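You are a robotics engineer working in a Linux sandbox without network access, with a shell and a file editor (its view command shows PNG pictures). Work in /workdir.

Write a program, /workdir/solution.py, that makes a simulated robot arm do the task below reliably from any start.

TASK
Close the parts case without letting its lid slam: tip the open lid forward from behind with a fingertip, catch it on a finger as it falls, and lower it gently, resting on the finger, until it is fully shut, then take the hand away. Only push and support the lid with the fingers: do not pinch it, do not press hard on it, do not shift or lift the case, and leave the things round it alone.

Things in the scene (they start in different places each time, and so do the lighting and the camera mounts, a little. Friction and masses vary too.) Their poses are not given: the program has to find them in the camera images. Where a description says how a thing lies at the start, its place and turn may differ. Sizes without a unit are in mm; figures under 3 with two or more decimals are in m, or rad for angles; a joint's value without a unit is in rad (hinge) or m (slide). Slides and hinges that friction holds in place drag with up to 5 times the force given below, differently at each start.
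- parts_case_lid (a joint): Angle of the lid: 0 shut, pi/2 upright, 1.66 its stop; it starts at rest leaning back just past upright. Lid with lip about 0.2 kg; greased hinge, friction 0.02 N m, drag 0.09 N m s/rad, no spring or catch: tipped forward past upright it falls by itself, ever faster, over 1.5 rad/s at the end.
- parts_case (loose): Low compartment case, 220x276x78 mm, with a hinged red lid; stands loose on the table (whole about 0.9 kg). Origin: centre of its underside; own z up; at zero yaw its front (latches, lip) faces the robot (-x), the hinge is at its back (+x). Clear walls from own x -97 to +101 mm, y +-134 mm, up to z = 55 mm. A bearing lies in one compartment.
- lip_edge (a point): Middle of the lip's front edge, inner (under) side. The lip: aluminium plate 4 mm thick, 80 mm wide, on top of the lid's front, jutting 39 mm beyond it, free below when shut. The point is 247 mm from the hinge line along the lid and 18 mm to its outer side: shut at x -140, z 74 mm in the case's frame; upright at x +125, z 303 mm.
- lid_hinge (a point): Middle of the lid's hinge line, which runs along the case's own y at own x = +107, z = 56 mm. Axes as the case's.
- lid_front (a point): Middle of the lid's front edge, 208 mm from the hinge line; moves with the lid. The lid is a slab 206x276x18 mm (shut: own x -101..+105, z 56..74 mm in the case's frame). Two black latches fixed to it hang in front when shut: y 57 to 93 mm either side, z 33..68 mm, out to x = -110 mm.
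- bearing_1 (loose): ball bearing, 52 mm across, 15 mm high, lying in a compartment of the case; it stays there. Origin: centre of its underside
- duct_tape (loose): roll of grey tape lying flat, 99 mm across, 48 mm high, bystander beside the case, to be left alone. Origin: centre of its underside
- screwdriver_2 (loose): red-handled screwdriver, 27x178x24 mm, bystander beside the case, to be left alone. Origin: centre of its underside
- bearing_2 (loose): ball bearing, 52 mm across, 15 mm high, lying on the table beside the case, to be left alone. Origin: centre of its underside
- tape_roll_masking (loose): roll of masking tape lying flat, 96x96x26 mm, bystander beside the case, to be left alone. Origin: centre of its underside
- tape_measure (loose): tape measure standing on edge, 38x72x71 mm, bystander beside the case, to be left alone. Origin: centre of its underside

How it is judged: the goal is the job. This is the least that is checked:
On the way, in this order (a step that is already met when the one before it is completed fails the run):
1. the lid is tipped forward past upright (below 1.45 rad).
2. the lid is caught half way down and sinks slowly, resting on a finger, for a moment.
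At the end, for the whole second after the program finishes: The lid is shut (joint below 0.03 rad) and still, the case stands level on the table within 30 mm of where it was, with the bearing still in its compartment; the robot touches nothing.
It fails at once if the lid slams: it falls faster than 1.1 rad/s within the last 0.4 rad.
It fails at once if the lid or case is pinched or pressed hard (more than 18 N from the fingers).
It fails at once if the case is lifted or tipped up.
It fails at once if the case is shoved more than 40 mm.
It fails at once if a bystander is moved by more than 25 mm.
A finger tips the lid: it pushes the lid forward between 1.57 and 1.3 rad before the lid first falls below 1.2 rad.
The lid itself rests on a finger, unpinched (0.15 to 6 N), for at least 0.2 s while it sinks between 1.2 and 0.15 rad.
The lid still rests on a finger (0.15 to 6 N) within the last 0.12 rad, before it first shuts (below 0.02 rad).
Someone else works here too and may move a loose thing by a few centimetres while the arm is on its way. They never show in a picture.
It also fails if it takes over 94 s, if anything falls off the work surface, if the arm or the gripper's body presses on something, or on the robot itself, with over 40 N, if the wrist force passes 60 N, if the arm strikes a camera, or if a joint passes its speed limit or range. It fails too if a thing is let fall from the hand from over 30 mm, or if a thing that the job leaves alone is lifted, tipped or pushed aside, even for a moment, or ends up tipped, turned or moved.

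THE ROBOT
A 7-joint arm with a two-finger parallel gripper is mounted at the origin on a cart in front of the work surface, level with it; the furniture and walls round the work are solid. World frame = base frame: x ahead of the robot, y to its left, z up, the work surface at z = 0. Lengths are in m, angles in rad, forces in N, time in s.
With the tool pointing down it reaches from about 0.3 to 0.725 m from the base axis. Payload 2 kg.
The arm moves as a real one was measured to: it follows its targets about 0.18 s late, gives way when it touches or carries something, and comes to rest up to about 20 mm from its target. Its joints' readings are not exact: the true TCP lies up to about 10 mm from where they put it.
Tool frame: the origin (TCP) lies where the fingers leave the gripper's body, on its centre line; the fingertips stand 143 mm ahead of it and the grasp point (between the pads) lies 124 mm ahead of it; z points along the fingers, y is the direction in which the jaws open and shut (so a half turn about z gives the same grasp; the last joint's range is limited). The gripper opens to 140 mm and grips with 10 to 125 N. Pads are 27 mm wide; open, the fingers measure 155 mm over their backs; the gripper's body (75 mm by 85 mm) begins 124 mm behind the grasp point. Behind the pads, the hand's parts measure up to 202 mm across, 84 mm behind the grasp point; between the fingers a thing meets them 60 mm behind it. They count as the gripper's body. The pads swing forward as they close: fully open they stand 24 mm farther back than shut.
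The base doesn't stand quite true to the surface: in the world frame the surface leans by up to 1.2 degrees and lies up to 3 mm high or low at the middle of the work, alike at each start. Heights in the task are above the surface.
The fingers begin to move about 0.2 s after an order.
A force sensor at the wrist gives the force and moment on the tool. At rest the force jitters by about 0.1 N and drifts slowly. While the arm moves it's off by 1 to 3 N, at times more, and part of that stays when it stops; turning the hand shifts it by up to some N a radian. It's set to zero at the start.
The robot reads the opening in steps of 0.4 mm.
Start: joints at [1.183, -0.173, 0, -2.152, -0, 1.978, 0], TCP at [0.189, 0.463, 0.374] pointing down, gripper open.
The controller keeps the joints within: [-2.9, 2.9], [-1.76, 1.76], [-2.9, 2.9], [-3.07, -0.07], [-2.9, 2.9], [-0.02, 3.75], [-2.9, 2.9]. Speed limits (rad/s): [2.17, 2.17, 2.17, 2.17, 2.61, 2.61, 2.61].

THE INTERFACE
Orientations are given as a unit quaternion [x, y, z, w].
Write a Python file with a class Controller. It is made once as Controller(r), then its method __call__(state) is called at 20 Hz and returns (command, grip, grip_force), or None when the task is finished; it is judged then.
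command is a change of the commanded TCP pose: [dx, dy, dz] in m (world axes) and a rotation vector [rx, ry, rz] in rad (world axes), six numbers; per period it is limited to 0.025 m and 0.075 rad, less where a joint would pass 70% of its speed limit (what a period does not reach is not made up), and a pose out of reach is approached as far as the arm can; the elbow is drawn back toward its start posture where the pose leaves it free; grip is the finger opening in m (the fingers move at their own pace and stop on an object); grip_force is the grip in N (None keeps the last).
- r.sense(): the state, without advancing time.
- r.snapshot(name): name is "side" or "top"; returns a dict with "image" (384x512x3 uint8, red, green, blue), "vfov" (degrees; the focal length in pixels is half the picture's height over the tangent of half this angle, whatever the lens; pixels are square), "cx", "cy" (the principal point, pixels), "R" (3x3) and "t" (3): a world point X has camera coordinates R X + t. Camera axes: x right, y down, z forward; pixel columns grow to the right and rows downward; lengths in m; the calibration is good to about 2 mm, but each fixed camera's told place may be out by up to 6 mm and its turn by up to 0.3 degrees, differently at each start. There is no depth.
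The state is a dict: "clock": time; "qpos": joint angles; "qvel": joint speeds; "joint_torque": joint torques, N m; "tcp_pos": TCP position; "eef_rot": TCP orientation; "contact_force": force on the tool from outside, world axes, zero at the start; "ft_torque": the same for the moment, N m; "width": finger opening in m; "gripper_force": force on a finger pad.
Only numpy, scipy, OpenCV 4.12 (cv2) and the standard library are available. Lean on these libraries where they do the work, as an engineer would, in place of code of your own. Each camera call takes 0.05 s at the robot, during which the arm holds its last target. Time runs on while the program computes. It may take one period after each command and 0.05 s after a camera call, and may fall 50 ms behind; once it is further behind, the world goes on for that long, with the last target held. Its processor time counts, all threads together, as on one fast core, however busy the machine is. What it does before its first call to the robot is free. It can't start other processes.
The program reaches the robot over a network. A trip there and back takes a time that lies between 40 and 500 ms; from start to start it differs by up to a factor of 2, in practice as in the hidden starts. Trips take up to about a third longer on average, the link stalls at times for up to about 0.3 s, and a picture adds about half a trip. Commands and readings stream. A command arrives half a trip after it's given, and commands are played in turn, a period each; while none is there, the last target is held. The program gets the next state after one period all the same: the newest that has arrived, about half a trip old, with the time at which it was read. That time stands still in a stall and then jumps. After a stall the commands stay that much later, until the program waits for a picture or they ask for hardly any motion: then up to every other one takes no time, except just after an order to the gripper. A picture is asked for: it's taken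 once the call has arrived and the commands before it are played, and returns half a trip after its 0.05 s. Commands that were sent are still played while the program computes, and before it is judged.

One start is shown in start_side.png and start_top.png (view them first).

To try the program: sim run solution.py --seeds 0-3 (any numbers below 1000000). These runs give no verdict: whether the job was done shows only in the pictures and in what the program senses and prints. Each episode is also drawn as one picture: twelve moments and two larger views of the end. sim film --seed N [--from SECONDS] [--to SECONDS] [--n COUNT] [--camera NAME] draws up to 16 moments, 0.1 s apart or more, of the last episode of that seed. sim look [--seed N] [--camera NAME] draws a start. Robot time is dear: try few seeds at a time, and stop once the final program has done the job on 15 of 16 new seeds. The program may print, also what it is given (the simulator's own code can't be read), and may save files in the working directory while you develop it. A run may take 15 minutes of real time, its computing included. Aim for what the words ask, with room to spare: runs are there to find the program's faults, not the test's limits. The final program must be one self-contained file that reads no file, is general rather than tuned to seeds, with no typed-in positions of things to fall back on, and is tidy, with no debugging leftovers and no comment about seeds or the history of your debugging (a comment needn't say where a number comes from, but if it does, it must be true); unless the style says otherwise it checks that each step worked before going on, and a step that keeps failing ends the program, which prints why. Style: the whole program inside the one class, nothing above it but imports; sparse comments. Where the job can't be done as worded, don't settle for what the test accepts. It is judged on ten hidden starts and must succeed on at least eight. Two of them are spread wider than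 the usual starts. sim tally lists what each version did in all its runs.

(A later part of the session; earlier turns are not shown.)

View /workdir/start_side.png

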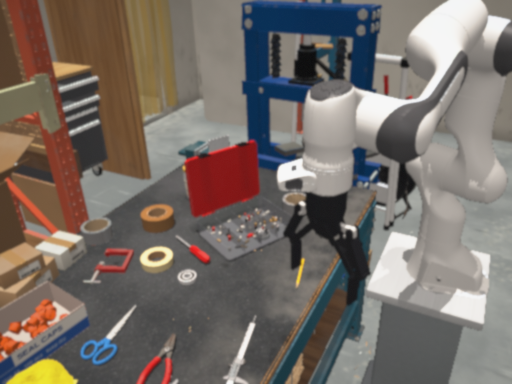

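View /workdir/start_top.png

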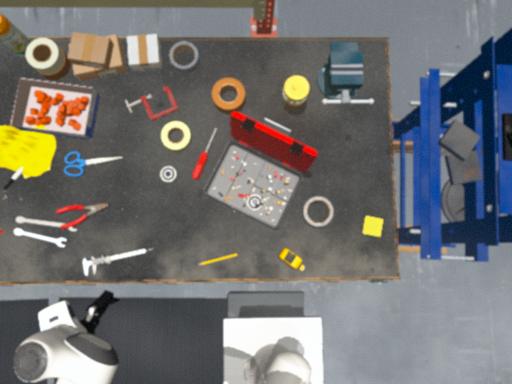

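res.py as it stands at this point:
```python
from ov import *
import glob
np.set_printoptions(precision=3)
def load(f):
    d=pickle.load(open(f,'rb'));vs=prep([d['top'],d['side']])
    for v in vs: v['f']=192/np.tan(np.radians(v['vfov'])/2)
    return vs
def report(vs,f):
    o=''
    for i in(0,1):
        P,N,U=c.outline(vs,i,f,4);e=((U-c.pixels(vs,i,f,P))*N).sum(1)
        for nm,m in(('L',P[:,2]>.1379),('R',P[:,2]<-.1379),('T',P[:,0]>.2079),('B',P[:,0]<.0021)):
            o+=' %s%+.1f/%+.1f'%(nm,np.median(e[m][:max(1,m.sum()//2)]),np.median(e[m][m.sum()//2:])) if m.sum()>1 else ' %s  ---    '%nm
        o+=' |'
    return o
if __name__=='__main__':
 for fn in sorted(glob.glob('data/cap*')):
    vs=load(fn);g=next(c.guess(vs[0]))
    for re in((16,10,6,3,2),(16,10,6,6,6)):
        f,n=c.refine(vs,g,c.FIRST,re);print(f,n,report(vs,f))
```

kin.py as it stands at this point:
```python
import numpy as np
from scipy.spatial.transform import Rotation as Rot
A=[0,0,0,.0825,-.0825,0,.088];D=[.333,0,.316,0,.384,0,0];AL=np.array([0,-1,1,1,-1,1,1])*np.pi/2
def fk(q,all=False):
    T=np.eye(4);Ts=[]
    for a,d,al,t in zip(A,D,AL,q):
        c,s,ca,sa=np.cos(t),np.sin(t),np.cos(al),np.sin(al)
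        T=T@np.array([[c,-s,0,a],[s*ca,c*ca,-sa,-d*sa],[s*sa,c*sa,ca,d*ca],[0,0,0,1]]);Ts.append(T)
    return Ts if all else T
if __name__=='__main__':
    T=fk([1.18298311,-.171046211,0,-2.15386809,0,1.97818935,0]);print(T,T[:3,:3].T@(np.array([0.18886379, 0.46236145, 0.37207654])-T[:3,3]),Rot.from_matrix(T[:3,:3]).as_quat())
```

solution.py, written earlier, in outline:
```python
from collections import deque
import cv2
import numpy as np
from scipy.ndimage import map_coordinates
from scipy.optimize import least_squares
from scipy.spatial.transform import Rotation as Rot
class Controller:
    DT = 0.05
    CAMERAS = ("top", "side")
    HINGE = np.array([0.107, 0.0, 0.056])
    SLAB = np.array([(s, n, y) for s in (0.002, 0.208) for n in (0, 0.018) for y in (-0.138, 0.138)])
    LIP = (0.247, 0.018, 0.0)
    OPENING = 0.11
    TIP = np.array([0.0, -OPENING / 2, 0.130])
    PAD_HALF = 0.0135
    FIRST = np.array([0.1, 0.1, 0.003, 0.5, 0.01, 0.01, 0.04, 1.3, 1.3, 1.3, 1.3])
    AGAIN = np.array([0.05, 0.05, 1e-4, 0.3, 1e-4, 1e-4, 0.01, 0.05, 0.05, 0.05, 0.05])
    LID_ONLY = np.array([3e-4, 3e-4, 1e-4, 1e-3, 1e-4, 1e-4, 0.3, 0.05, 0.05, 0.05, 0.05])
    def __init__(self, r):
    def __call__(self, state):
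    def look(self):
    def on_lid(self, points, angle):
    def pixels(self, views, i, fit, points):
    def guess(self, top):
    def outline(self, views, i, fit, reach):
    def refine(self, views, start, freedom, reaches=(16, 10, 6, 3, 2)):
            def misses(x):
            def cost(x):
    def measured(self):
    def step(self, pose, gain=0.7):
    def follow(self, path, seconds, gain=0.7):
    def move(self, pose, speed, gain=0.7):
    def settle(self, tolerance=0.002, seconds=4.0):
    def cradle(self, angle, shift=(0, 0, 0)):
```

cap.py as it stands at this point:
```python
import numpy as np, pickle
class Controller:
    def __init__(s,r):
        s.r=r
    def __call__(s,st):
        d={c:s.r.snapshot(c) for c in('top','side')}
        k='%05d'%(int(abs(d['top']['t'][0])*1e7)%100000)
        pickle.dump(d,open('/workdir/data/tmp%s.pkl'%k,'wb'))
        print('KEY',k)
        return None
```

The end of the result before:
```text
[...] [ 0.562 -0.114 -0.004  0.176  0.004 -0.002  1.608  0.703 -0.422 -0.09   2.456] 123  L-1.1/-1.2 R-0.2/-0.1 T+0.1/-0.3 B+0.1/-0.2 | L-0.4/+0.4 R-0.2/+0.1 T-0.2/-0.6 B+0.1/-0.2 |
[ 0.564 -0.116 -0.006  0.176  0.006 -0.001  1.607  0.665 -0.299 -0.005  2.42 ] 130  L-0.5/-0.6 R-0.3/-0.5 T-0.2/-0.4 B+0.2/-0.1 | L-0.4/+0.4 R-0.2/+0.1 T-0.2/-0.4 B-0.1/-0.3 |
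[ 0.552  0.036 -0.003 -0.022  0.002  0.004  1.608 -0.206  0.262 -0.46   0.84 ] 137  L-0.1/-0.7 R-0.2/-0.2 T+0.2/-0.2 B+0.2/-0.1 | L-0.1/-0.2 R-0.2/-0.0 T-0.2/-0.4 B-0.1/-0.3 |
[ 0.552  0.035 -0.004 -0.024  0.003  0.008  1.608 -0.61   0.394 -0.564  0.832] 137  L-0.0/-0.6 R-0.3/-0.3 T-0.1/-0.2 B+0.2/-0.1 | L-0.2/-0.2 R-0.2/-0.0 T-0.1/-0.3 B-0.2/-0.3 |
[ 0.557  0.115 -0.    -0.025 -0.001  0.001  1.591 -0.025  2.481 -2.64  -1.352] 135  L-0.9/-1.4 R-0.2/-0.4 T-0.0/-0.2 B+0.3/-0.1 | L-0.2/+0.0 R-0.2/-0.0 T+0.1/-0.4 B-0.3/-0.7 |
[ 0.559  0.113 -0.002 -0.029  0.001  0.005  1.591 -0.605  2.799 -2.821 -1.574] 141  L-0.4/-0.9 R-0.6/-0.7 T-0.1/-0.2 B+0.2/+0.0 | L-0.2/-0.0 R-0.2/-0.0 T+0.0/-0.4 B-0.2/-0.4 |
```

```bash
cd /workdir; cat > bund.py <<'E'
from res import *
from scipy.optimize import least_squares
from scipy.spatial.transform import Rotation as Rot
from scipy.sparse import lil_matrix
np.set_printoptions(precision=4)
S=[]
for fn in sorted(glob.glob('data/cap*')):
    vs=load(fn);f,n=c.refine(vs,next(c.guess(vs[0])),c.FIRST,(16,10,6,6,6))
    S.append([vs,f,[(f[6],[c.outline(vs,i,f,4) for i in(0,1)])]])
for s in(3,4):
    d=pickle.load(open(f'data/run{s}.pkl','rb'))
    for k,a in ((3,.7),(4,.23),(6,0)):
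        vs=prep(d['pics'][k][1]);g=d['fit'].copy();g[6]=a
        f,n=c.refine(vs,g,np.array([.01,.01,1e-4,.05,1e-4,1e-4,.3,.5,.5,.5,.5]),(10,6,6))
        if s==3 or k==3: S[s][2].append((f[6],[c.outline(vs,i,f,4) for i in(0,1)]))
names='hw s0 s1 n0 n1 biasT biasS kT kS z pitch roll'.split()
def resid(G,x,s):
    vs,f,obs=s;out=[]
    for j,(a,E) in enumerate(obs):
      for i,(P,N,U) in enumerate(E):
        Q=P.copy();Q[:,2]*=1+G[0]/.138;u=(P[:,0]-.002)/.206;Q[:,0]+=G[1]*(1-u)+G[2]*u;u=P[:,1]/.018;Q[:,1]+=G[3]*(1-u)+G[4]*u
        W=Rot.from_euler('zyx',[f[3]+x[2],G[10],G[11]]).apply(c.on_lid(Q,a+x[15+j]))+[f[0]+x[0],f[1]+x[1],G[9]]
        v=vs[i];e=x[3+6*i:9+6*i];X=Rot.from_rotvec(e[3:]).apply(W@v['R'].T+v['t']+e[:3]);n=X[:,:2]/X[:,2:]
        uv=n*(1+G[7+i]*(n**2).sum(1,keepdims=True))*v['f']+(v['cx'],v['cy'])
        out.append(((U-uv)*N).sum(1)-G[5+i])
    e=np.concatenate(out)/.25
    return np.r_[np.sign(e)*np.sqrt(np.log1p(e**2/2)*2)*.5,x[3:15]/np.tile([.003]*3+[.0025]*3,2),x[15:]/1]
K=19
def F(z): return np.concatenate([resid(z[:12],z[12+K*k:12+K*k+K],s) for k,s in enumerate(S)]+[z[:12]/[.01,.01,.01,.01,.01,1,1,.3,.3,.003,.02,.02]])
z=np.zeros(12+K*len(S));sp=lil_matrix((len(F(z)),len(z)));sp[:,:12]=1;o=0
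for k,s in enumerate(S):
    n=len(resid(z[:12],z[12:12+K],s));sp[o:o+n,12+K*k:12+K*k+K]=1;o+=n
from scipy.optimize._numdiff import approx_derivative
r=least_squares(F,z,jac=lambda z:approx_derivative(F,z,method='2-point',abs_step=1e-6,sparsity=sp).toarray(),x_scale='jac',max_nfev=40)
print(np.sum(F(z)**2),2*r.cost,len(r.fun));print(dict(zip(names,r.x[:12].round(4).tolist())))
for k,s in enumerate(S):
    x=r.x[12+K*k:12+K*k+K];print(x[:3],x[3:15]*1e3,[round(o[0]+x[15+j],3) for j,o in enumerate(s[2])])
E
python bund.py
```

```text
2061.053153537673 420.2597410420713 2515
{'hw': -0.0036, 's0': 0.0028, 's1': -0.0039, 'n0': 0.0021, 'n1': -0.0035, 'biasT': 0.7613, 'biasS': 0.8665, 'kT': 0.0254, 'kS': -0.1845, 'z': -0.0029, 'pitch': -0.0286, 'roll': 0.009}
[-0.0003  0.0057 -0.0135] [-0.324  -1.1381 -2.1931  0.9076  0.4993  1.1377  1.0999  3.5586  1.6342 -3.946  -0.0591 -0.4163] [np.float64(1.668)]
[ 0.0005  0.0071 -0.0157] [-1.3793  0.4088  0.4597 -0.0885 -1.5194 -0.4524  0.3238 -1.8823  0.5809  1.9484  0.8314  0.0431] [np.float64(1.645)]
[-0.0006  0.0057 -0.0114] [-0.0178  0.3156 -2.2342 -0.6594  0.0447  0.7368 -0.3626  1.6934  1.162  -2.3811 -1.6601  0.9612] [np.float64(1.669)]
[-0.0011  0.011  -0.006 ] [ 2.2038 -1.499  -2.485  -0.4861  2.5428 -0.0232  0.1475  1.0106 -2.3373  5.2829  0.8967 -0.8977] [np.float64(1.638), np.float64(0.735), np.float64(0.256), np.float64(0.01)]
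[ 0.0021  0.006  -0.018 ] [-1.4912  1.9449  4.1745 -2.1517 -1.682   1.0349 -0.4248  1.3003  2.92   -2.0335 -1.5558 -0.018 ] [np.float64(1.661), np.float64(0.699)]
[-0.0001  0.0041 -0.0121] [-0.7407 -0.1839 -0.2772 -0.6016 -0.7406  1.158   0.5223 -0.4398  0.4266 -0.2505 -1.0659  0.546 ] [np.float64(1.636)]
[-0.0004  0.0058 -0.0119] [-0.1447  0.0335 -0.8536 -0.3742  0.0144 -0.4463 -0.0191 -1.1832 -0.4293  0.5173 -0.0995  1.0689] [np.float64(1.666)]
[-0.0021  0.0128 -0.0155] [ 1.3984 -0.2305  0.2719  0.4947  1.1332 -0.6609 -0.4216 -1.4232 -2.2126  0.8803  0.1169  0.4788] [np.float64(1.644)]
[ 0.0002  0.0045 -0.012 ] [-1.8578 -0.6699 -1.25    0.2235 -1.4125  0.5151  1.3141 -2.1271  0.4768  1.9997  0.4555  0.4044] [np.float64(1.651)]
[ 0.0002  0.004  -0.0071] [ 2.1973 -0.0373  2.1754  0.5614  1.3722 -0.2568 -0.6673  4.9554  0.2812 -5.303   0.1375 -0.6925] [np.float64(1.652)]
[-0.0004  0.0054 -0.0116] [ 0.7584  0.1186 -1.1723 -0.1327  0.3767  0.4548 -0.5488  1.3946  0.0903 -1.8008 -1.0566  0.0583] [np.float64(1.653)]
[ 0.0005  0.0066 -0.0119] [ 0.7989  3.5811  0.2868 -3.722   0.6853 -0.3747 -3.4314 -1.8512  0.1391  2.0268 -3.2233  0.661 ] [np.float64(1.635)]
```

```bash
cd /workdir; sed -i 's/1,1,.3,.3,.003,.02,.02\]/BB,BB,KK,KK,.002,.01,.01]/; s/^K=19/K=19;BB,KK=map(float,sys.argv[1:])/' bund.py; for a in "1 1e-4" "1e-3 1e-4" "1e-3 .3"; do (OMP_NUM_THREADS=1 python bund.py $a | sed -n '1,2p;6,7p' > "b_$a.txt") & done; wait; tail b_*; rm b_*
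```

```text
==> b_1 1e-4.txt <==
2061.053153537673 431.52639072138663 2515
{'hw': -0.0039, 's0': 0.0028, 's1': -0.0044, 'n0': 0.0028, 'n1': -0.0036, 'biasT': 0.9003, 'biasS': 0.9175, 'kT': 0.0, 'kS': -0.0, 'z': -0.0011, 'pitch': -0.0143, 'roll': 0.0096}
[-0.0024  0.0123 -0.0064] [ 2.8488 -1.7563 -2.2953 -0.5678  2.9738 -0.3464  0.0625  1.5227 -2.854   5.7425  1.1634 -0.9695] [np.float64(1.624), np.float64(0.719), np.float64(0.24), np.float64(-0.004)]
[ 0.001   0.0039 -0.0164] [-2.3164  2.1017  4.1574 -2.1801 -2.5458  1.578  -0.1416  1.1921  3.7499 -2.4365 -1.8378 -0.0314] [np.float64(1.648), np.float64(0.682)]

==> b_1e-3 .3.txt <==
2061.053153537673 435.2224401206584 2515
{'hw': -0.0015, 's0': 0.0007, 's1': -0.0018, 'n0': 0.0001, 'n1': -0.0016, 'biasT': -0.0, 'biasS': 0.0, 'kT': -0.0146, 'kS': -0.1744, 'z': -0.0015, 'pitch': -0.0135, 'roll': 0.0092}
[-0.0026  0.0124 -0.0059] [ 2.6269 -2.1206 -4.6013 -0.6074  3.0912 -0.2099  0.2825  1.3063 -2.8496  6.0499  0.9786 -0.5611] [np.float64(1.623), np.float64(0.72), np.float64(0.244), np.float64(-0.002)]
[ 0.001   0.0058 -0.0168] [-1.2612  1.5869  4.4508 -2.3268 -1.7081  1.0835 -0.197   1.3077  2.4765 -1.8656 -1.5646  0.451 ] [np.float64(1.645), np.float64(0.683)]

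==> b_1e-3 1e-4.txt <==
2061.053153537673 442.29917637368425 2515
{'hw': -0.0017, 's0': 0.0005, 's1': -0.0025, 'n0': 0.0004, 'n1': -0.0017, 'biasT': 0.0, 'biasS': 0.0, 'kT': 0.0, 'kS': -0.0, 'z': -0.001, 'pitch': -0.0146, 'roll': 0.0097}
[-0.0032  0.0134 -0.0061] [ 2.9675 -2.3581 -5.545  -0.5336  3.417  -0.2725  0.2314  1.5611 -3.1415  6.2286  1.0181 -0.5527] [np.float64(1.625), np.float64(0.72), np.float64(0.244), np.float64(-0.0)]
[ 0.0009  0.0038 -0.0147] [-2.1526  1.7896  4.1103 -2.3211 -2.4743  1.8193  0.0367  1.3884  3.511  -2.1595 -1.9493  0.0344] [np.float64(1.648), np.float64(0.682)]
```

```bash
cd /workdir; cat > ik2.py <<'E'
from kin import *
import pickle
Q0=np.array([1.183,-.173,0,-2.152,0,1.978,0]);LO=np.array([-2.9,-1.76,-2.9,-3.07,-2.9,-.02,-2.9]);HI=np.array([2.9,1.76,2.9,-.07,2.9,3.75,2.9])
def step(q,p,R,w):
    for it in range(2):
        Ts=fk(q,True);T=Ts[-1];x=T[:3,3]+.2078*T[:3,2]
        Z=np.array([t[:3,2] for t in Ts]);O=np.array([t[:3,3] for t in Ts])
        J=np.vstack([np.cross(Z,x-O).T,Z.T])
        e=np.r_[p-x,Rot.from_matrix(R@T[:3,:3].T).as_rotvec()]
        Ji=J.T@np.linalg.inv(J@J.T+1e-4*np.eye(6))
        q=np.clip(q+Ji@e+(it==0)*(np.eye(7)-np.linalg.pinv(J)@J)@(w*(Q0-q)),LO,HI)
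    return q,np.linalg.norm(e[:3])
def replay(L,w):
    q=Q0;Q=[]
    for l in L: q,_=step(q,l['sp'],Rot.from_quat(l['sq']).as_matrix(),w);Q.append(q)
    return np.array(Q)
if __name__=='__main__':
  np.set_printoptions(precision=3,suppress=True,linewidth=170)
  Ls=[pickle.load(open(f'data/run{s}.pkl','rb'))['log'] for s in(3,4)]
  for w in([0,0,.05,0,0,0,0],[0,0,.025,0,0,0,0],[0,.05,.05,.05,.05,.05,0],[0,0,.05,0,.005,0,0],[0,0,.04,0,0,0,0]):
    o=[]
    for L in Ls:
        Q=replay(L,np.array(w));M=np.array([l['qpos'] for l in L]);o.append(np.sqrt(((Q[:-6]-M[6:])**2).mean(0)))
    print(w,*o)
E
python ik2.py
```

```text
[0, 0, 0.05, 0, 0, 0, 0] [0.223 0.066 0.228 0.048 0.16  0.111 0.134] [0.078 0.041 0.066 0.052 0.051 0.046 0.081]
[0, 0, 0.025, 0, 0, 0, 0] [0.151 0.058 0.165 0.046 0.124 0.08  0.111] [0.038 0.041 0.043 0.052 0.049 0.046 0.08 ]
[0, 0.05, 0.05, 0.05, 0.05, 0.05, 0] [0.158 0.058 0.169 0.046 0.116 0.083 0.11 ] [0.068 0.041 0.055 0.052 0.048 0.046 0.079]
[0, 0, 0.05, 0, 0.005, 0, 0] [0.199 0.064 0.206 0.047 0.148 0.101 0.127] [0.076 0.041 0.064 0.052 0.051 0.046 0.081]
[0, 0, 0.04, 0, 0, 0, 0] [0.197 0.064 0.205 0.047 0.148 0.102 0.126] [0.063 0.041 0.054 0.052 0.05  0.046 0.08 ]
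```

```bash
cd /workdir; cp solution.py v1.py; cat > solution.py <<'E'
from collections import deque
from itertools import product

import cv2
import numpy as np
from scipy.ndimage import map_coordinates
from scipy.optimize import least_squares
from scipy.spatial.transform import Rotation as Rot


class Controller:
    """Straddles the lid's lip with the open jaws and follows its arc: the rear finger tips
    the lid over, the front finger catches it and carries it down."""

    class Failed(Exception):
        pass

    DT = 0.05

    # Lid points are (from the hinge along the lid, toward its outer side, along the hinge).
    HINGE = np.array([0.107, 0.0, 0.056])
    LIP = np.array([0.247, 0.018, 0.0])
    # The slab as the cameras see it, a little inside its rounded edges.
    SLAB = np.array(list(product((0.003, 0.206), (0.0005, 0.0165), (-0.1365, 0.1365))))

    # A fit is: case x, y, z, yaw, roll; lid angle; then for each camera a turn and a depth error.
    ANGLE = 5
    FIRST_LOOK = np.r_[0.1, 0.1, 0.003, 0.5, 0.012, 0.04, [0.003] * 8]
    CASE_MOVED = np.r_[0.05, 0.05, 1e-4, 0.3, 1e-4, 0.01, [1e-4] * 8]
    LID_MOVED = np.r_[0.002, 0.002, 1e-4, 0.01, 1e-4, 0.3, [1e-4] * 8]
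    ENOUGH_EDGE = 60

    OPENING = 0.10
    TIP = np.array([0.0, -OPENING / 2, 0.132])  # front fingertip's inner edge, tool frame
    PAD_HALF_WIDTH = 0.0135
    HOVER = (0.0, 0.0, 0.075)
    PAST_SHUT = -0.05
    FORCE_LIMIT = 8.0

    # Final (slope, sideways lean) of the hand in degrees, best first.
    POSTURES = ((45, 30), (43, 35), (40, 40), (42, -20), (38, -25), (37, 45), (34, -20), (34, 48),
                (32, 20), (30, -15), (30, 35), (30, 50), (26, 0), (26, 50), (26, -15))
    # Arm links as modified Denavit-Hartenberg (a, d, alpha), and the TCP's distance from the last.
    LINKS = ((0, 0.333, 0), (0, 0, -90), (0, 0.316, 90), (0.0825, 0, 90),
             (-0.0825, 0.384, -90), (0, 0, 90), (0.088, 0, 90))
    TOOL = 0.2078
    LOW = np.array([-2.9, -1.76, -2.9, -3.07, -2.9, -0.02, -2.9])
    HIGH = np.array([2.9, 1.76, 2.9, -0.07, 2.9, 3.75, 2.9])

    def __init__(self, r):
        self.r = r
        self.state = r.sense()
        self.goal = self.measured()
        self.sent = (np.array(self.state["tcp_pos"]), self.goal[1])
        self.recent = deque([self.goal], maxlen=26)
        self.trim = np.zeros(6)
        self.forces = deque([np.zeros(3)], maxlen=4)
        self.job = self.run()

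    def __call__(self, state):
        self.state = state
        self.forces.append(state["contact_force"])
        try:
            return next(self.job, None)
        except self.Failed as why:
            print(f"Stopped: {why}.")
            return None

    # The job

    def run(self):
        self.find_case()
        yield from self.straddle()
        angle = yield from self.tip_and_catch()
        yield from self.lower(angle)
        yield from self.withdraw()
        angle = self.see_lid(0.0)
        if abs(angle) > 0.06:
            raise self.Failed(f"the lid is not shut, it stands at {angle:.2f} rad")
        print("The lid is shut.")

    def find_case(self):
        for _ in range(3):
            views = self.look()
            fits = [self.refine(views, guess, self.FIRST_LOOK) for guess in self.guesses(views[0])]
            self.fit, count = max(fits, key=lambda f: f[1], default=(None, 0))
            if count >= self.ENOUGH_EDGE:
                return
        raise self.Failed("the open lid was not found in the pictures")

    def straddle(self):
        """Brings the fingers down on either side of the lip, following the case if it is moved."""
        self.posture = self.POSTURES[0]
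        for _ in range(4):
            hover = self.cradle(self.start_angle(), self.HOVER)
            tip, turn = self.goal
            yield from self.move((np.r_[tip[:2], hover[0][2]], turn), 0.12, gain=0)
            yield from self.move(hover, 0.18, gain=0)
            yield from self.settle(0.004)
            if self.track_case() > 0.005:
                yield from self.move(self.cradle(self.start_angle(), self.HOVER), 0.06)
                yield from self.settle(0.004)
            self.posture = self.choose_posture()
            free = yield from self.move(self.cradle(self.start_angle()), 0.035, limit=4.0)
            if free and (yield from self.settle(0.003)) and self.track_case() < 0.008:
                return
        raise self.Failed("the fingers could not be placed round the lip")

    def tip_and_catch(self):
        angle = self.start_angle()
        for stop in (0.72, 0.58, 0.45):
            if not (yield from self.sweep(angle, stop, 0.12)):
                raise self.Failed("the lid resists being tipped")
            angle = stop
            yield from self.settle(0.004, seconds=1.5)
            seen = self.see_lid(angle, angle + 0.35)
            if seen < angle - 0.2:
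                raise self.Failed("the lid fell past the finger")
            if seen < angle + 0.12:
                return angle, seen
            if seen > 1.45:
                break
        raise self.Failed("the lid did not fall onto the front finger")

    def lower(self, caught):
        """Where the lid has come to rest shows how far the pad is from where the arm puts it."""
        angle, seen = caught
        tip, turn = self.measured()
        normal = turn.apply([0, 1, 0])
        offset = (self.to_world(self.fit, self.on_lid(self.LIP, seen)) - tip) @ normal
        shift = np.array([-np.clip(0.8 * offset, -0.008, 0.008), 0, 0])
        self.offset = offset
        if not (yield from self.sweep(angle, self.PAST_SHUT, 0.08, shift)):
            raise self.Failed("the finger met resistance while lowering the lid")
        yield from self.settle(0.005, seconds=1.5)

    def withdraw(self):
        for pose, speed in zip(self.way_out(self.goal), (0.012, 0.04, 0.08)):
            if not (yield from self.move(pose, speed, limit=self.FORCE_LIMIT)):
                raise self.Failed("the hand met resistance on its way out")
        yield from self.settle(0.01, seconds=1.5)

    # Geometry: poses are (front fingertip, orientation)

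    def on_lid(self, points, angle):
        c, s = np.cos(angle), np.sin(angle)
        return self.HINGE + points @ np.array([[-c, 0, s], [s, 0, c], [0, 1, 0]])

    def to_world(self, fit, points):
        return fit[:3] + self.case_turn(fit).apply(points)

    def case_turn(self, fit):
        return Rot.from_euler("xz", [fit[4], fit[3]])

    def start_angle(self):
        return self.fit[self.ANGLE] - (self.OPENING - 0.028) / self.LIP[0]

    def cradle(self, angle, shift=(0, 0, 0)):
        """The pose in which the lip lies on the front pad with the lid at this angle."""
        first = 10 + 150 * max(0.0, np.linalg.norm(self.fit[:2]) - 0.58)
        last, lean = self.posture
        slope = np.radians(np.interp(angle, [0, 0.65, 1.0], [last, max(first, 22), first]))
        lean = np.radians(np.interp(angle, [0.1, 0.85], [lean, 0]))
        # The lip only ever slides toward the fingertip: the other way it would wedge on the pad.
        depth = np.interp(angle, [0, 0.65], [0.029, 0.042])
        # While the lid stands, the rear finger must reach well down the lip too.
        rear_short = self.OPENING * np.tan(angle + self.OPENING / 2 / self.LIP[0] + slope - np.pi / 2)
        depth = max(depth, 0.026 + rear_short)
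        turn = Rot.from_euler("xy", [-lean, -slope]) * Rot.from_quat([1, 1, 0, 0])
        ahead = (depth - self.PAD_HALF_WIDTH * abs(np.sin(lean))) / np.cos(lean)
        tip = self.on_lid(self.LIP, angle) + turn.apply([0, 0, ahead]) + shift
        return self.to_world(self.fit, tip), self.case_turn(self.fit) * turn

    def way_out(self, pose):
        """Away from the lip, out from under it along the pad's slope, then up."""
        tip, turn = pose
        case = self.case_turn(self.fit)
        slope, lean = np.radians(self.posture)
        off = tip + case.apply([-0.016, 0, 0])
        out = off + case.apply([-0.028, 0.05 * np.sign(lean), 0.028 / np.tan(slope)])
        upright = case * Rot.from_euler("y", slope / 2) * case.inv() * turn
        return (off, turn), (out, turn), (out + (0, 0, 0.13), upright)

    def choose_posture(self):
        """Near the base the arm can only slope the pad enough if the hand also leans sideways."""
        margins = []
        for self.posture in self.POSTURES:
            poses = [self.cradle(a) for a in np.linspace(self.start_angle(), self.PAST_SHUT, 16)]
            margins.append(self.rehearse(poses + list(self.way_out(poses[-1]))))
            if margins[-1] > 0.2:
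                break
        if max(margins) < 0:
            raise self.Failed("the arm cannot follow the lid where the case stands")
        self.margin = max(margins)
        return self.POSTURES[int(np.argmax(margins))]

    def rehearse(self, poses):
        """The least distance to a joint limit along these poses, less a charge for sudden swings."""
        q = np.array(self.state["qpos"])
        track = []
        for tip, turn in poses:
            for _ in range(3):
                now, tcp, jacobian = self.kinematics(q)
                error = np.r_[tip - turn.apply(self.TIP) - tcp, (turn * now.inv()).as_rotvec()]
                inverse = np.linalg.pinv(jacobian)
                elbow = -0.1 * q[2] * (np.eye(7) - inverse @ jacobian)[:, 2]
                q = q + np.clip(inverse @ error + elbow, -0.4, 0.4)
            track.append(q)
        track = np.array(track)
        swing = np.abs(np.diff(track[:-1], axis=0)).max()
        return np.minimum(track - self.LOW, self.HIGH - track).min() - 0.5 * max(0.0, swing - 0.45)

    def kinematics(self, q):
        frame, frames = np.eye(4), []
        for (a, d, alpha), angle in zip(self.LINKS, q):
            c, s, ca, sa = np.cos(angle), np.sin(angle), np.cos(np.radians(alpha)), np.sin(np.radians(alpha))
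            frame = frame @ [[c, -s, 0, a], [s * ca, c * ca, -sa, -d * sa], [s * sa, c * sa, ca, d * ca], [0, 0, 0, 1]]
            frames.append(frame)
        axes, origins = np.array(frames)[:, :3, 2], np.array(frames)[:, :3, 3]
        tcp = origins[-1] + self.TOOL * axes[-1]
        return Rot.from_matrix(frame[:3, :3]), tcp, np.c_[np.cross(axes, tcp - origins), axes].T

    # Motion

    def measured(self):
        turn = Rot.from_quat(self.state["eef_rot"])
        return self.state["tcp_pos"] + turn.apply(self.TIP), turn

    def step(self, pose, gain=0.7):
        """Trims out the arm's sag against the nearest recent goal, so that lag is not taken for error."""
        self.goal = pose
        self.recent.append(pose)
        tip, turn = self.measured()
        near = min(self.recent, key=lambda past: np.linalg.norm(past[0] - tip))
        self.error = np.r_[near[0] - tip, (near[1] * turn.inv()).as_rotvec()]
        self.trim += gain * self.DT * np.clip(self.error, -0.02, 0.02)
        turn = Rot.from_rotvec(self.trim[3:]) * pose[1]
        tcp = pose[0] + self.trim[:3] - turn.apply(self.TIP)
        command = np.r_[tcp - self.sent[0], (turn * self.sent[1].inv()).as_rotvec()]
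        self.sent = (tcp, turn)
        return command, self.OPENING, 20.0

    def follow(self, path, seconds, gain=0.7, limit=np.inf):
        """Runs path(0..1) smoothly; gives False if the wrist force changes by more than the limit."""
        rest = np.mean(self.forces, axis=0)
        for t in np.linspace(0, 1, int(seconds / self.DT) + 2)[1:]:
            if np.linalg.norm(np.mean(self.forces, axis=0) - rest) > limit:
                return False
            yield self.step(path(t * t * (3 - 2 * t)), gain)
        return True

    def move(self, pose, speed, gain=0.7, limit=np.inf):
        tip, turn = self.goal
        swing = (pose[1] * turn.inv()).as_rotvec()
        seconds = max(np.linalg.norm(pose[0] - tip) / speed, np.linalg.norm(swing) / 0.4, 0.5)
        return (yield from self.follow(lambda t: (tip + t * (pose[0] - tip), Rot.from_rotvec(t * swing) * turn),
                                       seconds, gain, limit))

    def sweep(self, start, stop, rate, shift=np.zeros(3)):
        return (yield from self.follow(lambda t: self.cradle(start + t * (stop - start), t * shift),
                                       (start - stop) / rate, limit=self.FORCE_LIMIT))

    def settle(self, tolerance, seconds=4.0):
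        for k in range(int(seconds / self.DT)):
            yield self.step(self.goal)
            miss = np.linalg.norm(self.measured()[0] - self.goal[0])
            if k >= 10 and miss < tolerance:
                break
        return miss < 3 * tolerance

    # Vision: the red lid's outline is fitted in both cameras at once

    def look(self):
        views = [self.r.snapshot(name) for name in ("top", "side")]
        for view in views:
            rgb = view["image"].astype(np.float32)
            view["red"] = rgb[..., 0] - rgb[..., 1:].max(axis=2)
            view["f"] = rgb.shape[0] / 2 / np.tan(np.radians(view["vfov"]) / 2)
        return views

    def track_case(self):
        """Fits the standing lid again and tells how far the lip has moved."""
        before = self.fit
        for _ in range(3):
            views = self.look()
            fit, count = self.refine(views, before, self.CASE_MOVED)
            if count < self.ENOUGH_EDGE or np.linalg.norm(fit[:2] - before[:2]) > 0.005:
                starts = [before + np.r_[dx, dy, np.zeros(12)] for dx, dy in product((-0.03, 0.03), repeat=2)]
                fits = [self.refine(views, start, self.CASE_MOVED) for start in starts]
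                fit, count = max(fits + [(fit, count)], key=lambda f: f[1])
            if count >= self.ENOUGH_EDGE:
                self.fit = fit
                old, new = (self.to_world(f, self.on_lid(self.LIP, f[self.ANGLE])) for f in (before, fit))
                return np.linalg.norm(new - old)
        raise self.Failed("the lid was lost from view")

    def see_lid(self, *likely):
        """The lid's angle, sought near the likely ones first."""
        for angles in (likely, np.linspace(0, 1.6, 9)):
            views = self.look()
            fits = [self.refine(views, np.r_[self.fit[:self.ANGLE], a, self.fit[self.ANGLE + 1:]],
                                self.LID_MOVED, (10, 6, 3)) for a in angles]
            fit, count = max(fits, key=lambda f: f[1])
            if count >= self.ENOUGH_EDGE:
                return fit[self.ANGLE]
        raise self.Failed("the lid's angle could not be seen")

    def guesses(self, top):
        """Rough fits from red patches of the lid's width in the top view."""
        rgb = top["image"].astype(int)
        mask = (top["red"] > 45) & (rgb[..., 1] - rgb[..., 2] < 25)
        _, labels, stats, _ = cv2.connectedComponentsWithStats(mask.astype(np.uint8))
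        eye = -top["R"].T @ top["t"]
        for label in np.flatnonzero(stats[1:, cv2.CC_STAT_AREA] > 200) + 1:
            v, u = np.nonzero(labels == label)
            rays = np.c_[u - top["cx"], v - top["cy"], np.full(len(u), top["f"])] @ top["R"]
            xy = (eye + rays * (0.18 - eye[2]) / rays[:, 2:])[:, :2]
            spread, axes = np.linalg.eigh(np.cov(xy.T))
            if abs(np.sqrt(12 * spread[1]) - 0.276) < 0.08 and np.linalg.norm(xy.mean(axis=0)) < 0.95:
                back = axes[:, 0] * np.sign(axes[0, 0])
                yield np.r_[xy.mean(axis=0) - 0.12 * back, 0, np.arctan2(back[1], back[0]), 0, 1.62, np.zeros(8)]

    def pixels(self, views, i, fit, points):
        view, error = views[i], fit[6 + 4 * i:10 + 4 * i]
        world = self.to_world(fit, self.on_lid(points, fit[self.ANGLE]))
        cam = Rot.from_rotvec(error[:3]).apply(world @ view["R"].T + view["t"]) + (0, 0, error[3])
        return cam[:, :2] / cam[:, 2:] * view["f"] + (view["cx"], view["cy"])

    def outline(self, views, i, fit, reach):
        """Points of the lid's silhouette, their image normals, and where the red ends along each."""
        corners = self.pixels(views, i, fit, self.SLAB)
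        hull = cv2.convexHull(corners.astype(np.float32), returnPoints=False).ravel()
        points, normals = [], []
        for a, b in zip(hull, np.roll(hull, -1)):
            if np.linalg.norm(self.SLAB[a] - self.SLAB[b]) < 0.1:
                continue
            along = corners[b] - corners[a]
            length = np.linalg.norm(along)
            normal = np.array([along[1], -along[0]]) / length
            normal *= np.sign(normal @ (corners[a] - corners.mean(axis=0)))
            share = np.linspace(0.08, 0.92, max(3, int(length / 2)))[:, None]
            edge = self.SLAB[a] + share * (self.SLAB[b] - self.SLAB[a])
            edge = edge[np.abs(np.abs(edge[:, 2]) - 0.08) > 0.03]  # not at the latches and hinges
            points.append(edge)
            normals.append(np.tile(normal, (len(edge), 1)))
        points, normals = np.vstack(points), np.vstack(normals)

        start = self.pixels(views, i, fit, points)
        steps = np.arange(-reach - 2, reach + 2.1, 0.5)
        line = start[:, None] + steps[:, None] * normals[:, None]
        red = map_coordinates(views[i]["red"], [line[..., 1], line[..., 0]], order=1, mode="nearest")
        windows = np.lib.stride_tricks.sliding_window_view(red, 9, axis=1)
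        best = np.argmax(windows[..., 0] - windows[..., -1] - 2 * np.maximum(windows[..., -1], 0), axis=1)
        window = windows[np.arange(len(best)), best]
        inside, outside = window[:, :1], window[:, -1:]
        covered = np.clip((window - outside) / np.maximum(inside - outside, 1), 0, 1)
        offset = steps[best] + 0.5 * (covered.sum(axis=1) - 0.5)
        found = ((inside - outside > 35) & (outside < 0.4 * inside)).ravel()
        return points[found], normals[found], (start + offset[:, None] * normals)[found]

    def refine(self, views, start, freedom, reaches=(16, 10, 6, 3, 3)):
        """Gives the fit and the number of outline points that agree with it."""
        def misses(x):
            return np.concatenate([((self.pixels(views, i, x, points) - seen) * normals).sum(axis=1)
                                   for i, (points, normals, seen) in enumerate(edges)])

        def cost(x):
            e = misses(x) / scale
            return np.r_[scale * np.sign(e) * np.sqrt(np.log1p(e ** 2)), (x - start) / freedom]

        fit = start
        for reach in reaches:
            scale = reach / 4
            edges = [self.outline(views, i, fit, reach) for i in range(len(views))]
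            fit = least_squares(cost, fit, x_scale=freedom, max_nfev=8, ftol=1e-3).x
        return fit, int(np.sum(np.abs(misses(fit)) < 0.8))
E
cat > off.py <<'E'
from res import *
import time
from multiprocessing import Pool
def one(fn):
    vs=load(fn);t=time.time();G=list(c.guesses(vs[0]));f,n=c.refine(vs,G[0],c.FIRST_LOOK);return f'{f[:6]} {len(G)} {n} {report(vs,f)} {time.time()-t:.2f}'
for fn in sorted(glob.glob('data/cap*')): print(one(fn))
rng=np.random.default_rng(0)
for s in(3,4):
    P=pickle.load(open(f'data/run{s}.pkl','rb'))['pics'];V=[prep(p[1]) for p in P]
    f0,n=c.refine(V[0],next(c.guesses(V[0][0])),c.FIRST_LOOK);print(f0[:6],n)
    for k in(1,2):
        f,n=c.refine(V[k],f0,c.CASE_MOVED);print(f[:6],n);o=[]
        for _ in range(10):
            c.look=lambda:V[k];a=rng.uniform(0,6.28);c.fit=f0+np.r_[.05*np.cos(a),.05*np.sin(a),0,rng.uniform(-.2,.2),np.zeros(10)]
            try: c.track_case();o.append(np.linalg.norm(c.fit[:2]-f[:2])*1e3)
            except c.Failed: o.append(-1)
        print(np.round(o,1))
    for k,a in((3,.7),(4,.25),(5,0),(6,0)):
        for da in(0,.1,.35):
            g=f.copy();g[5]=a+da;h,n=c.refine(V[k],g,c.LID_MOVED,(10,6,3));print('  ',a,da,h[:6],n)
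E
OMP_NUM_THREADS=1 python off.py
cat > sw.py <<'E'
import numpy as np
from solution import Controller as C
from ik2 import step,Q0,LO,HI,fk,Rot
from multiprocessing import Pool
np.set_printoptions(precision=2,suppress=True,linewidth=170)
W=np.array([0,0,.06,0,0,0,0])
def one(p):
    c=C.__new__(C);c.fit=np.r_[p[0],p[1],0,p[2],0,1.62,np.zeros(8)];c.posture=C.POSTURES[0]
    T=fk(Q0);R0=Rot.from_matrix(T[:3,:3]);x0=T[:3,3]+.2078*T[:3,2]+[0,0,.08];q=Q0
    tip,R=c.cradle(c.start_angle(),c.HOVER);x=tip-R.apply(c.TIP);rv=(R*R0.inv()).as_rotvec()
    for s in np.r_[np.linspace(0,1,20),np.ones(12)]: q,e=step(q,x0+s*(x-x0),(Rot.from_rotvec(s*rv)*R0).as_matrix(),W)
    c.state={'qpos':q}
    try: post=c.choose_posture()
    except C.Failed: return f'{p} FAIL q4h {q[3]:.2f}'
    return f'{p} {post} {c.margin:.2f} q4h {q[3]:.2f}'
if __name__=='__main__':
    G=[(x,y,w) for x in(.44,.48,.54,.63) for y in(-.2,-.1,0,.1,.27) for w in(-.6,0,.45)]
    R=Pool(4).map(one,G)
    for i in range(0,len(R),3): print(' | '.join('%-48s'%r for r in R[i:i+3]))
E
OMP_NUM_THREADS=1 python sw.py
```

```text
[ 0.555 -0.066 -0.002 -0.122  0.008  1.642] 1 136  L  ---     R  ---     T  ---     B  ---     | L  ---     R  ---     T  ---     B  ---     | 0.16
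[ 0.572  0.101  0.001 -0.003  0.008  1.617] 1 142  L  ---     R  ---     T  ---     B  ---     | L  ---     R  ---     T  ---     B  ---     | 0.13
[ 0.569  0.009 -0.001 -0.366  0.018  1.647] 1 147  L  ---     R  ---     T  ---     B  ---     | L  ---     R  ---     T  ---     B  ---     | 0.14
[ 0.48  -0.029  0.001 -0.03   0.004  1.612] 1 118  L  ---     R  ---     T  ---     B  ---     | L  ---     R  ---     T  ---     B  ---     | 0.15
[ 0.55   0.119 -0.002 -0.138  0.011  1.632] 1 145  L  ---     R  ---     T  ---     B  ---     | L  ---     R  ---     T  ---     B  ---     | 0.13
[ 0.529  0.045 -0.     0.025  0.011  1.608] 1 138  L  ---     R  ---     T  ---     B  ---     | L  ---     R  ---     T  ---     B  ---     | 0.14
[ 0.531  0.066  0.001 -0.024  0.009  1.639] 1 141  L  ---     R  ---     T  ---     B  ---     | L  ---     R  ---     T  ---     B  ---     | 0.12
[ 0.537  0.202  0.    -0.02   0.009  1.616] 1 143  L  ---     R  ---     T  ---     B  ---     | L  ---     R  ---     T  ---     B  ---     | 0.12
[ 0.512  0.019  0.002 -0.055  0.008  1.624] 1 140  L  ---     R  ---     T  ---     B  ---     | L  ---     R  ---     T  ---     B  ---     | 0.14
[ 0.562 -0.114 -0.004  0.164  0.001  1.626] 1 133  L  ---     R  ---     T  ---     B  ---     | L  ---     R  ---     T  ---     B  ---     | 0.14
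[ 0.55   0.04  -0.001 -0.034  0.01   1.625] 1 140  L  ---     R  ---     T  ---     B  ---     | L  ---     R  ---     T  ---     B  ---     | 0.14
[ 0.556  0.118  0.001 -0.037  0.007  1.606] 1 143  L  ---     R  ---     T  ---     B  ---     | L  ---     R  ---     T  ---     B  ---     | 0.13
[ 0.48  -0.029  0.001 -0.03   0.004  1.612] 118
[ 0.479 -0.029  0.001 -0.034  0.004  1.61 ] 95
[0.  0.  0.1 0.  0.  0.  0.1 0.  0.1 0. ]
[ 0.479 -0.029  0.001 -0.033  0.004  1.611] 90
[0.  0.  0.1 0.  0.  0.  0.  0.  0.1 0. ]
   0.7 0 [ 0.479 -0.029  0.001 -0.028  0.004  0.707] 108
   0.7 0.1 [ 0.479 -0.029  0.001 -0.028  0.004  0.707] 108
   0.7 0.35 [ 0.474 -0.03   0.001 -0.032  0.004  1.157] 41
   0.25 0 [ 0.48  -0.029  0.001 -0.021  0.004  0.231] 144
   0.25 0.1 [ 0.48  -0.029  0.001 -0.021  0.004  0.231] 144
   0.25 0.35 [ 0.48  -0.029  0.001 -0.021  0.004  0.236] 145
   0 0 [ 0.48  -0.029  0.001 -0.026  0.004 -0.016] 143
   0 0.1 [ 0.48  -0.029  0.001 -0.025  0.004 -0.016] 143
   0 0.35 [ 0.474 -0.028  0.001 -0.024  0.004  0.408] 66
   0 0 [ 0.48  -0.029  0.001 -0.025  0.004 -0.014] 160
   0 0.1 [ 0.48  -0.029  0.001 -0.025  0.004 -0.014] 160
   0 0.35 [ 0.476 -0.028  0.001 -0.028  0.004  0.306] 67
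[ 0.55   0.119 -0.002 -0.138  0.011  1.632] 145
[ 0.55   0.119 -0.002 -0.137  0.011  1.631] 112
[0. 0. 0. 0. 0. 0. 0. 0. 0. 0.]
[ 0.55   0.119 -0.002 -0.138  0.011  1.629] 111
[0. 0. 0. 0. 0. 0. 0. 0. 0. 0.]
   0.7 0 [ 0.55   0.121 -0.002 -0.148  0.011  0.674] 93
   0.7 0.1 [ 0.55   0.121 -0.002 -0.148  0.011  0.674] 93
   0.7 0.35 [ 0.545  0.119 -0.002 -0.134  0.011  1.115] 34
   0.25 0 [ 0.554  0.121 -0.002 -0.139  0.011  0.174] 141
   0.25 0.1 [ 0.554  0.121 -0.002 -0.139  0.011  0.174] 141
   0.25 0.35 [ 0.549  0.121 -0.002 -0.14   0.011  0.54 ] 74
   0 0 [ 0.555  0.121 -0.002 -0.139  0.011 -0.002] 137
   0 0.1 [ 0.555  0.121 -0.002 -0.139  0.011 -0.002] 137
   0 0.35 [ 0.555  0.121 -0.002 -0.139  0.011 -0.002] 137
   0 0 [ 0.555  0.121 -0.002 -0.139  0.011 -0.001] 145
   0 0.1 [ 0.555  0.121 -0.002 -0.139  0.011 -0.001] 145
   0 0.35 [ 0.555  0.121 -0.002 -0.139  0.011 -0.001] 145
(0.44, -0.2, -0.6) (40, 40) 0.26 q4h -1.81       | (0.44, -0.2, 0) FAIL q4h -1.82                   | (0.44, -0.2, 0.45) FAIL q4h -1.87               
(0.44, -0.1, -0.6) (45, 30) 0.21 q4h -1.93       | (0.44, -0.1, 0) (26, 50) 0.00 q4h -1.92          | (0.44, -0.1, 0.45) FAIL q4h -1.96               
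(0.44, 0, -0.6) (45, 30) 0.36 q4h -1.98          | (0.44, 0, 0) (26, 50) 0.14 q4h -1.96             | (0.44, 0, 0.45) FAIL q4h -1.97                  
(0.44, 0.1, -0.6) (45, 30) 0.53 q4h -1.97        | (0.44, 0.1, 0) (40, 40) 0.20 q4h -1.92           | (0.44, 0.1, 0.45) FAIL q4h -1.93                
(0.44, 0.27, -0.6) (45, 30) 0.85 q4h -1.80       | (0.44, 0.27, 0) (45, 30) 0.52 q4h -1.71          | (0.44, 0.27, 0.45) (43, 35) 0.22 q4h -1.68      
(0.48, -0.2, -0.6) (45, 30) 0.24 q4h -1.67       | (0.48, -0.2, 0) (26, 0) 0.04 q4h -1.68           | (0.48, -0.2, 0.45) FAIL q4h -1.73               
(0.48, -0.1, -0.6) (45, 30) 0.33 q4h -1.80       | (0.48, -0.1, 0) (26, 50) 0.15 q4h -1.79          | (0.48, -0.1, 0.45) FAIL q4h -1.82               
(0.48, 0, -0.6) (45, 30) 0.46 q4h -1.85          | (0.48, 0, 0) (34, 48) 0.20 q4h -1.82             | (0.48, 0, 0.45) FAIL q4h -1.84                  
(0.48, 0.1, -0.6) (45, 30) 0.63 q4h -1.84        | (0.48, 0.1, 0) (43, 35) 0.23 q4h -1.79           | (0.48, 0.1, 0.45) (26, 50) 0.09 q4h -1.79       
(0.48, 0.27, -0.6) (45, 30) 0.95 q4h -1.66       | (0.48, 0.27, 0) (45, 30) 0.60 q4h -1.56          | (0.48, 0.27, 0.45) (45, 30) 0.20 q4h -1.53      
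(0.54, -0.2, -0.6) (45, 30) 0.42 q4h -1.41       | (0.54, -0.2, 0) (30, 50) 0.21 q4h -1.42          | (0.54, -0.2, 0.45) FAIL q4h -1.48               
(0.54, -0.1, -0.6) (45, 30) 0.51 q4h -1.56       | (0.54, -0.1, 0) (34, 48) 0.25 q4h -1.54          | (0.54, -0.1, 0.45) FAIL q4h -1.58               
(0.54, 0, -0.6) (45, 30) 0.63 q4h -1.62          | (0.54, 0, 0) (40, 40) 0.28 q4h -1.58             | (0.54, 0, 0.45) FAIL q4h -1.60                  
(0.54, 0.1, -0.6) (45, 30) 0.79 q4h -1.60        | (0.54, 0.1, 0) (45, 30) 0.30 q4h -1.54           | (0.54, 0.1, 0.45) (30, 50) 0.21 q4h -1.54       
(0.54, 0.27, -0.6) (45, 30) 0.92 q4h -1.47       | (0.54, 0.27, 0) (45, 30) 0.71 q4h -1.40          | (0.54, 0.27, 0.45) (45, 30) 0.30 q4h -1.37      
(0.63, -0.2, -0.6) (45, 30) 0.70 q4h -1.34       | (0.63, -0.2, 0) (43, 35) 0.30 q4h -1.33          | (0.63, -0.2, 0.45) FAIL q4h -1.33               
(0.63, -0.1, -0.6) (45, 30) 0.78 q4h -1.37       | (0.63, -0.1, 0) (45, 30) 0.28 q4h -1.36          | (0.63, -0.1, 0.45) (26, 50) 0.22 q4h -1.37      
(0.63, 0, -0.6) (45, 30) 0.91 q4h -1.39          | (0.63, 0, 0) (45, 30) 0.36 q4h -1.36             | (0.63, 0, 0.45) (34, 48) 0.25 q4h -1.37         
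(0.63, 0.1, -0.6) (45, 30) 1.07 q4h -1.38        | (0.63, 0.1, 0) (45, 30) 0.52 q4h -1.36           | (0.63, 0.1, 0.45) (43, 35) 0.23 q4h -1.36       
(0.63, 0.27, -0.6) (45, 30) 0.62 q4h -1.28       | (0.63, 0.27, 0) (45, 30) 0.88 q4h -1.31          | (0.63, 0.27, 0.45) (45, 30) 0.48 q4h -1.31
```

```bash
cd /workdir; python - <<'E'
s=open('solution.py').read()
def R(a,b):
    global s
    assert s.count(a)==1,a
    s=s.replace(a,b)
R('''((45, 30), (43, 35), (40, 40), (42, -20), (38, -25), (37, 45), (34, -20), (34, 48),
                (32, 20), (30, -15), (30, 35), (30, 50), (26, 0), (26, 50), (26, -15))''','((45, 30), (43, 35), (40, 40), (37, 45), (35, 49), (32, 52), (28, 52))')
R('''    TIP = np.array([0.0, -OPENING / 2, 0.132])  # front fingertip's inner edge, tool frame
''','''    FINGER_LENGTH = 0.132  # at this opening
''')
R('''        self.goal = self.measured()
        self.sent = (np.array(self.state["tcp_pos"]), self.goal[1])
        self.recent = deque([self.goal], maxlen=26)
''','''        self.sent = (np.array(self.state["tcp_pos"]), Rot.from_quat(self.state["eef_rot"]))
        self.recent = deque(maxlen=26)
''')
R('''        self.find_case()
''','''        self.find_case()
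        self.choose_side()
''')
R('''        angle = yield from self.tip_and_catch()
        yield from self.lower(angle)
''','''        angle, seen = yield from self.tip_and_catch()
        yield from self.lower(angle, seen)
''')
R('''    def straddle(self):''','''    def choose_side(self):
        """The hand will lean away from the base; leaning right, it is half turned to spare the last joint."""
        self.side = 1 if self.case_turn(self.fit).inv().apply(self.fit[:3])[1] > -0.02 else -1
        self.fingertip = np.array([0, -self.side * self.OPENING / 2, self.FINGER_LENGTH])
        self.posture = self.POSTURES[0]
        self.goal = self.measured()

    def straddle(self):''')
R('''moved."""
        self.posture = self.POSTURES[0]
''','''moved."""
''')
s=s.replace('self.TIP','self.fingertip')
R('self.see_lid(0.0)','self.see_lid()');R('self.see_lid(angle, angle + 0.35)','self.see_lid()')
R('''self, *likely):
        """The lid's angle, sought near the likely ones first."""
        for angles in (likely, np.linspace(0, 1.6, 9)):''','''self):
        """The lid's angle, wherever it stands."""
        for _ in range(3):''')
R('for a in angles]','for a in np.linspace(0, 1.6, 10)]')
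R('def lower(self, caught):','def lower(self, angle, seen):');R('        angle, seen = caught\n','')
R('turn.apply([0, 1, 0])','turn.apply([0, self.side, 0])')
R('[0.1, 0.85], [lean, 0]','[0.1, 0.85], [self.side * lean, 0]')
R('Rot.from_quat([1, 1, 0, 0])','Rot.from_quat([1, self.side, 0, 0])')
R('slope, lean = np.radians(self.posture)','slope = np.radians(self.posture[0])');R('np.sign(lean)','self.side')
R('margins[-1] > 0.2','margins[-1] > 0.14')
open('solution.py','w').write(s)
s=open('sw.py').read()
R("c.posture=C.POSTURES[0]","c.state=dict(tcp_pos=np.zeros(3),eef_rot=[1,0,0,0]);c.choose_side()");R('c.TIP','c.fingertip');R('{post}','{c.side} {post}')
open('sw.py','w').write(s)
E
OMP_NUM_THREADS=1 python sw.py
cat > wrap.txt <<'E'

import pickle as _pk
_Base = Controller
class Controller(_Base):
    def __init__(s, r):
        s.log=[]; s.pics=[]; s.key=None; s.ang=np.nan
        np.set_printoptions(precision=3,suppress=True,linewidth=200)
        super().__init__(r)
    def look(s):
        v=super().look()
        s.pics.append((s.state,[{k:x for k,x in w.items() if k!='red'} for w in v],getattr(s,'fit',None)))
        if s.key is None: s.key='%05d'%(int(abs(v[0]['t'][0])*1e7)%100000); print('KEY',s.key)
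        return v
    def track_case(s):
        d=super().track_case(); print('t=%.1f case'%s.state['clock'],s.fit[:6],'moved %.1f mm'%(d*1e3)); return d
    def see_lid(s):
        s.seen=[];a=super().see_lid();f,n=max(s.seen,key=lambda x:x[1])
        print('t=%.1f lid %.3f (hand %.2f) n=%d shift'%(s.state['clock'],a,s.ang,n),((f-s.fit)[[0,1,3]]*1e3).round(1)); return a
    def refine(s,*a):
        o=super().refine(*a); getattr(s,'seen',[]).append(o); return o
    def cradle(s,a,*k):
        s.ang=a; return super().cradle(a,*k)
    def __call__(s, st):
        o=super().__call__(st)
        s.log.append(dict(st,ang=s.ang,goal=s.goal[0],gq=s.goal[1].as_quat(),tip=s.measured()[0],trim=s.trim.copy(),err=getattr(s,'error',np.zeros(6)),sp=s.sent[0],sq=s.sent[1].as_quat()))
        if o is None:
            q=np.array([l['qpos'] for l in s.log])
            print('side',s.side,s.posture,'joint margin %.2f'%np.minimum(q-s.LOW,s.HIGH-q).min(),'offset %.1f'%(1e3*getattr(s,'offset',np.nan)))
            _pk.dump(dict(log=s.log,pics=s.pics,fit=s.fit),open('/workdir/data/tmp%s.pkl'%s.key,'wb'))
        return o
E
```

```text
(0.44, -0.2, -0.6) 1 (43, 35) 0.20 q4h -1.81     | (0.44, -0.2, 0) -1 (45, 30) 0.32 q4h -1.83       | (0.44, -0.2, 0.45) -1 (45, 30) 0.64 q4h -1.87   
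(0.44, -0.1, -0.6) 1 (45, 30) 0.21 q4h -1.93     | (0.44, -0.1, 0) -1 (40, 40) 0.18 q4h -1.93       | (0.44, -0.1, 0.45) -1 (45, 30) 0.42 q4h -1.96   
(0.44, 0, -0.6) 1 (45, 30) 0.36 q4h -1.98        | (0.44, 0, 0) 1 (28, 52) 0.14 q4h -1.96           | (0.44, 0, 0.45) -1 (45, 30) 0.23 q4h -1.97      
(0.44, 0.1, -0.6) 1 (45, 30) 0.53 q4h -1.97      | (0.44, 0.1, 0) 1 (40, 40) 0.20 q4h -1.92         | (0.44, 0.1, 0.45) -1 (40, 40) 0.19 q4h -1.93    
(0.44, 0.27, -0.6) 1 (45, 30) 0.85 q4h -1.80     | (0.44, 0.27, 0) 1 (45, 30) 0.52 q4h -1.71        | (0.44, 0.27, 0.45) 1 (45, 30) 0.15 q4h -1.68    
(0.48, -0.2, -0.6) 1 (45, 30) 0.24 q4h -1.67     | (0.48, -0.2, 0) -1 (45, 30) 0.41 q4h -1.68       | (0.48, -0.2, 0.45) -1 (45, 30) 0.73 q4h -1.73   
(0.48, -0.1, -0.6) 1 (45, 30) 0.33 q4h -1.80     | (0.48, -0.1, 0) -1 (45, 30) 0.15 q4h -1.79       | (0.48, -0.1, 0.45) -1 (45, 30) 0.52 q4h -1.82   
(0.48, 0, -0.6) 1 (45, 30) 0.46 q4h -1.85        | (0.48, 0, 0) 1 (37, 45) 0.16 q4h -1.82           | (0.48, 0, 0.45) -1 (45, 30) 0.34 q4h -1.84      
(0.48, 0.1, -0.6) 1 (45, 30) 0.63 q4h -1.84      | (0.48, 0.1, 0) 1 (45, 30) 0.17 q4h -1.79         | (0.48, 0.1, 0.45) -1 (45, 30) 0.19 q4h -1.79    
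(0.48, 0.27, -0.6) 1 (45, 30) 0.95 q4h -1.66     | (0.48, 0.27, 0) 1 (45, 30) 0.60 q4h -1.56        | (0.48, 0.27, 0.45) 1 (45, 30) 0.20 q4h -1.53    
(0.54, -0.2, -0.6) 1 (45, 30) 0.42 q4h -1.41     | (0.54, -0.2, 0) -1 (45, 30) 0.53 q4h -1.42       | (0.54, -0.2, 0.45) -1 (45, 30) 0.89 q4h -1.48   
(0.54, -0.1, -0.6) 1 (45, 30) 0.51 q4h -1.56     | (0.54, -0.1, 0) -1 (45, 30) 0.30 q4h -1.54       | (0.54, -0.1, 0.45) -1 (45, 30) 0.68 q4h -1.58   
(0.54, 0, -0.6) 1 (45, 30) 0.63 q4h -1.62        | (0.54, 0, 0) 1 (43, 35) 0.19 q4h -1.58           | (0.54, 0, 0.45) -1 (45, 30) 0.51 q4h -1.60      
(0.54, 0.1, -0.6) 1 (45, 30) 0.79 q4h -1.60      | (0.54, 0.1, 0) 1 (45, 30) 0.30 q4h -1.54         | (0.54, 0.1, 0.45) -1 (45, 30) 0.37 q4h -1.55    
(0.54, 0.27, -0.6) 1 (45, 30) 0.92 q4h -1.47     | (0.54, 0.27, 0) 1 (45, 30) 0.71 q4h -1.40        | (0.54, 0.27, 0.45) 1 (45, 30) 0.30 q4h -1.37    
(0.63, -0.2, -0.6) 1 (45, 30) 0.70 q4h -1.34     | (0.63, -0.2, 0) -1 (45, 30) 0.71 q4h -1.34       | (0.63, -0.2, 0.45) -1 (45, 30) 1.14 q4h -1.33   
(0.63, -0.1, -0.6) 1 (45, 30) 0.78 q4h -1.37     | (0.63, -0.1, 0) -1 (45, 30) 0.52 q4h -1.36       | (0.63, -0.1, 0.45) -1 (45, 30) 0.94 q4h -1.37   
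(0.63, 0, -0.6) 1 (45, 30) 0.91 q4h -1.39        | (0.63, 0, 0) 1 (45, 30) 0.36 q4h -1.36           | (0.63, 0, 0.45) -1 (45, 30) 0.77 q4h -1.37      
(0.63, 0.1, -0.6) 1 (45, 30) 1.07 q4h -1.38      | (0.63, 0.1, 0) 1 (45, 30) 0.52 q4h -1.36         | (0.63, 0.1, 0.45) -1 (45, 30) 0.63 q4h -1.36    
(0.63, 0.27, -0.6) 1 (45, 30) 0.62 q4h -1.28     | (0.63, 0.27, 0) 1 (45, 30) 0.88 q4h -1.31        | (0.63, 0.27, 0.45) -1 (45, 30) 0.55 q4h -1.31
```

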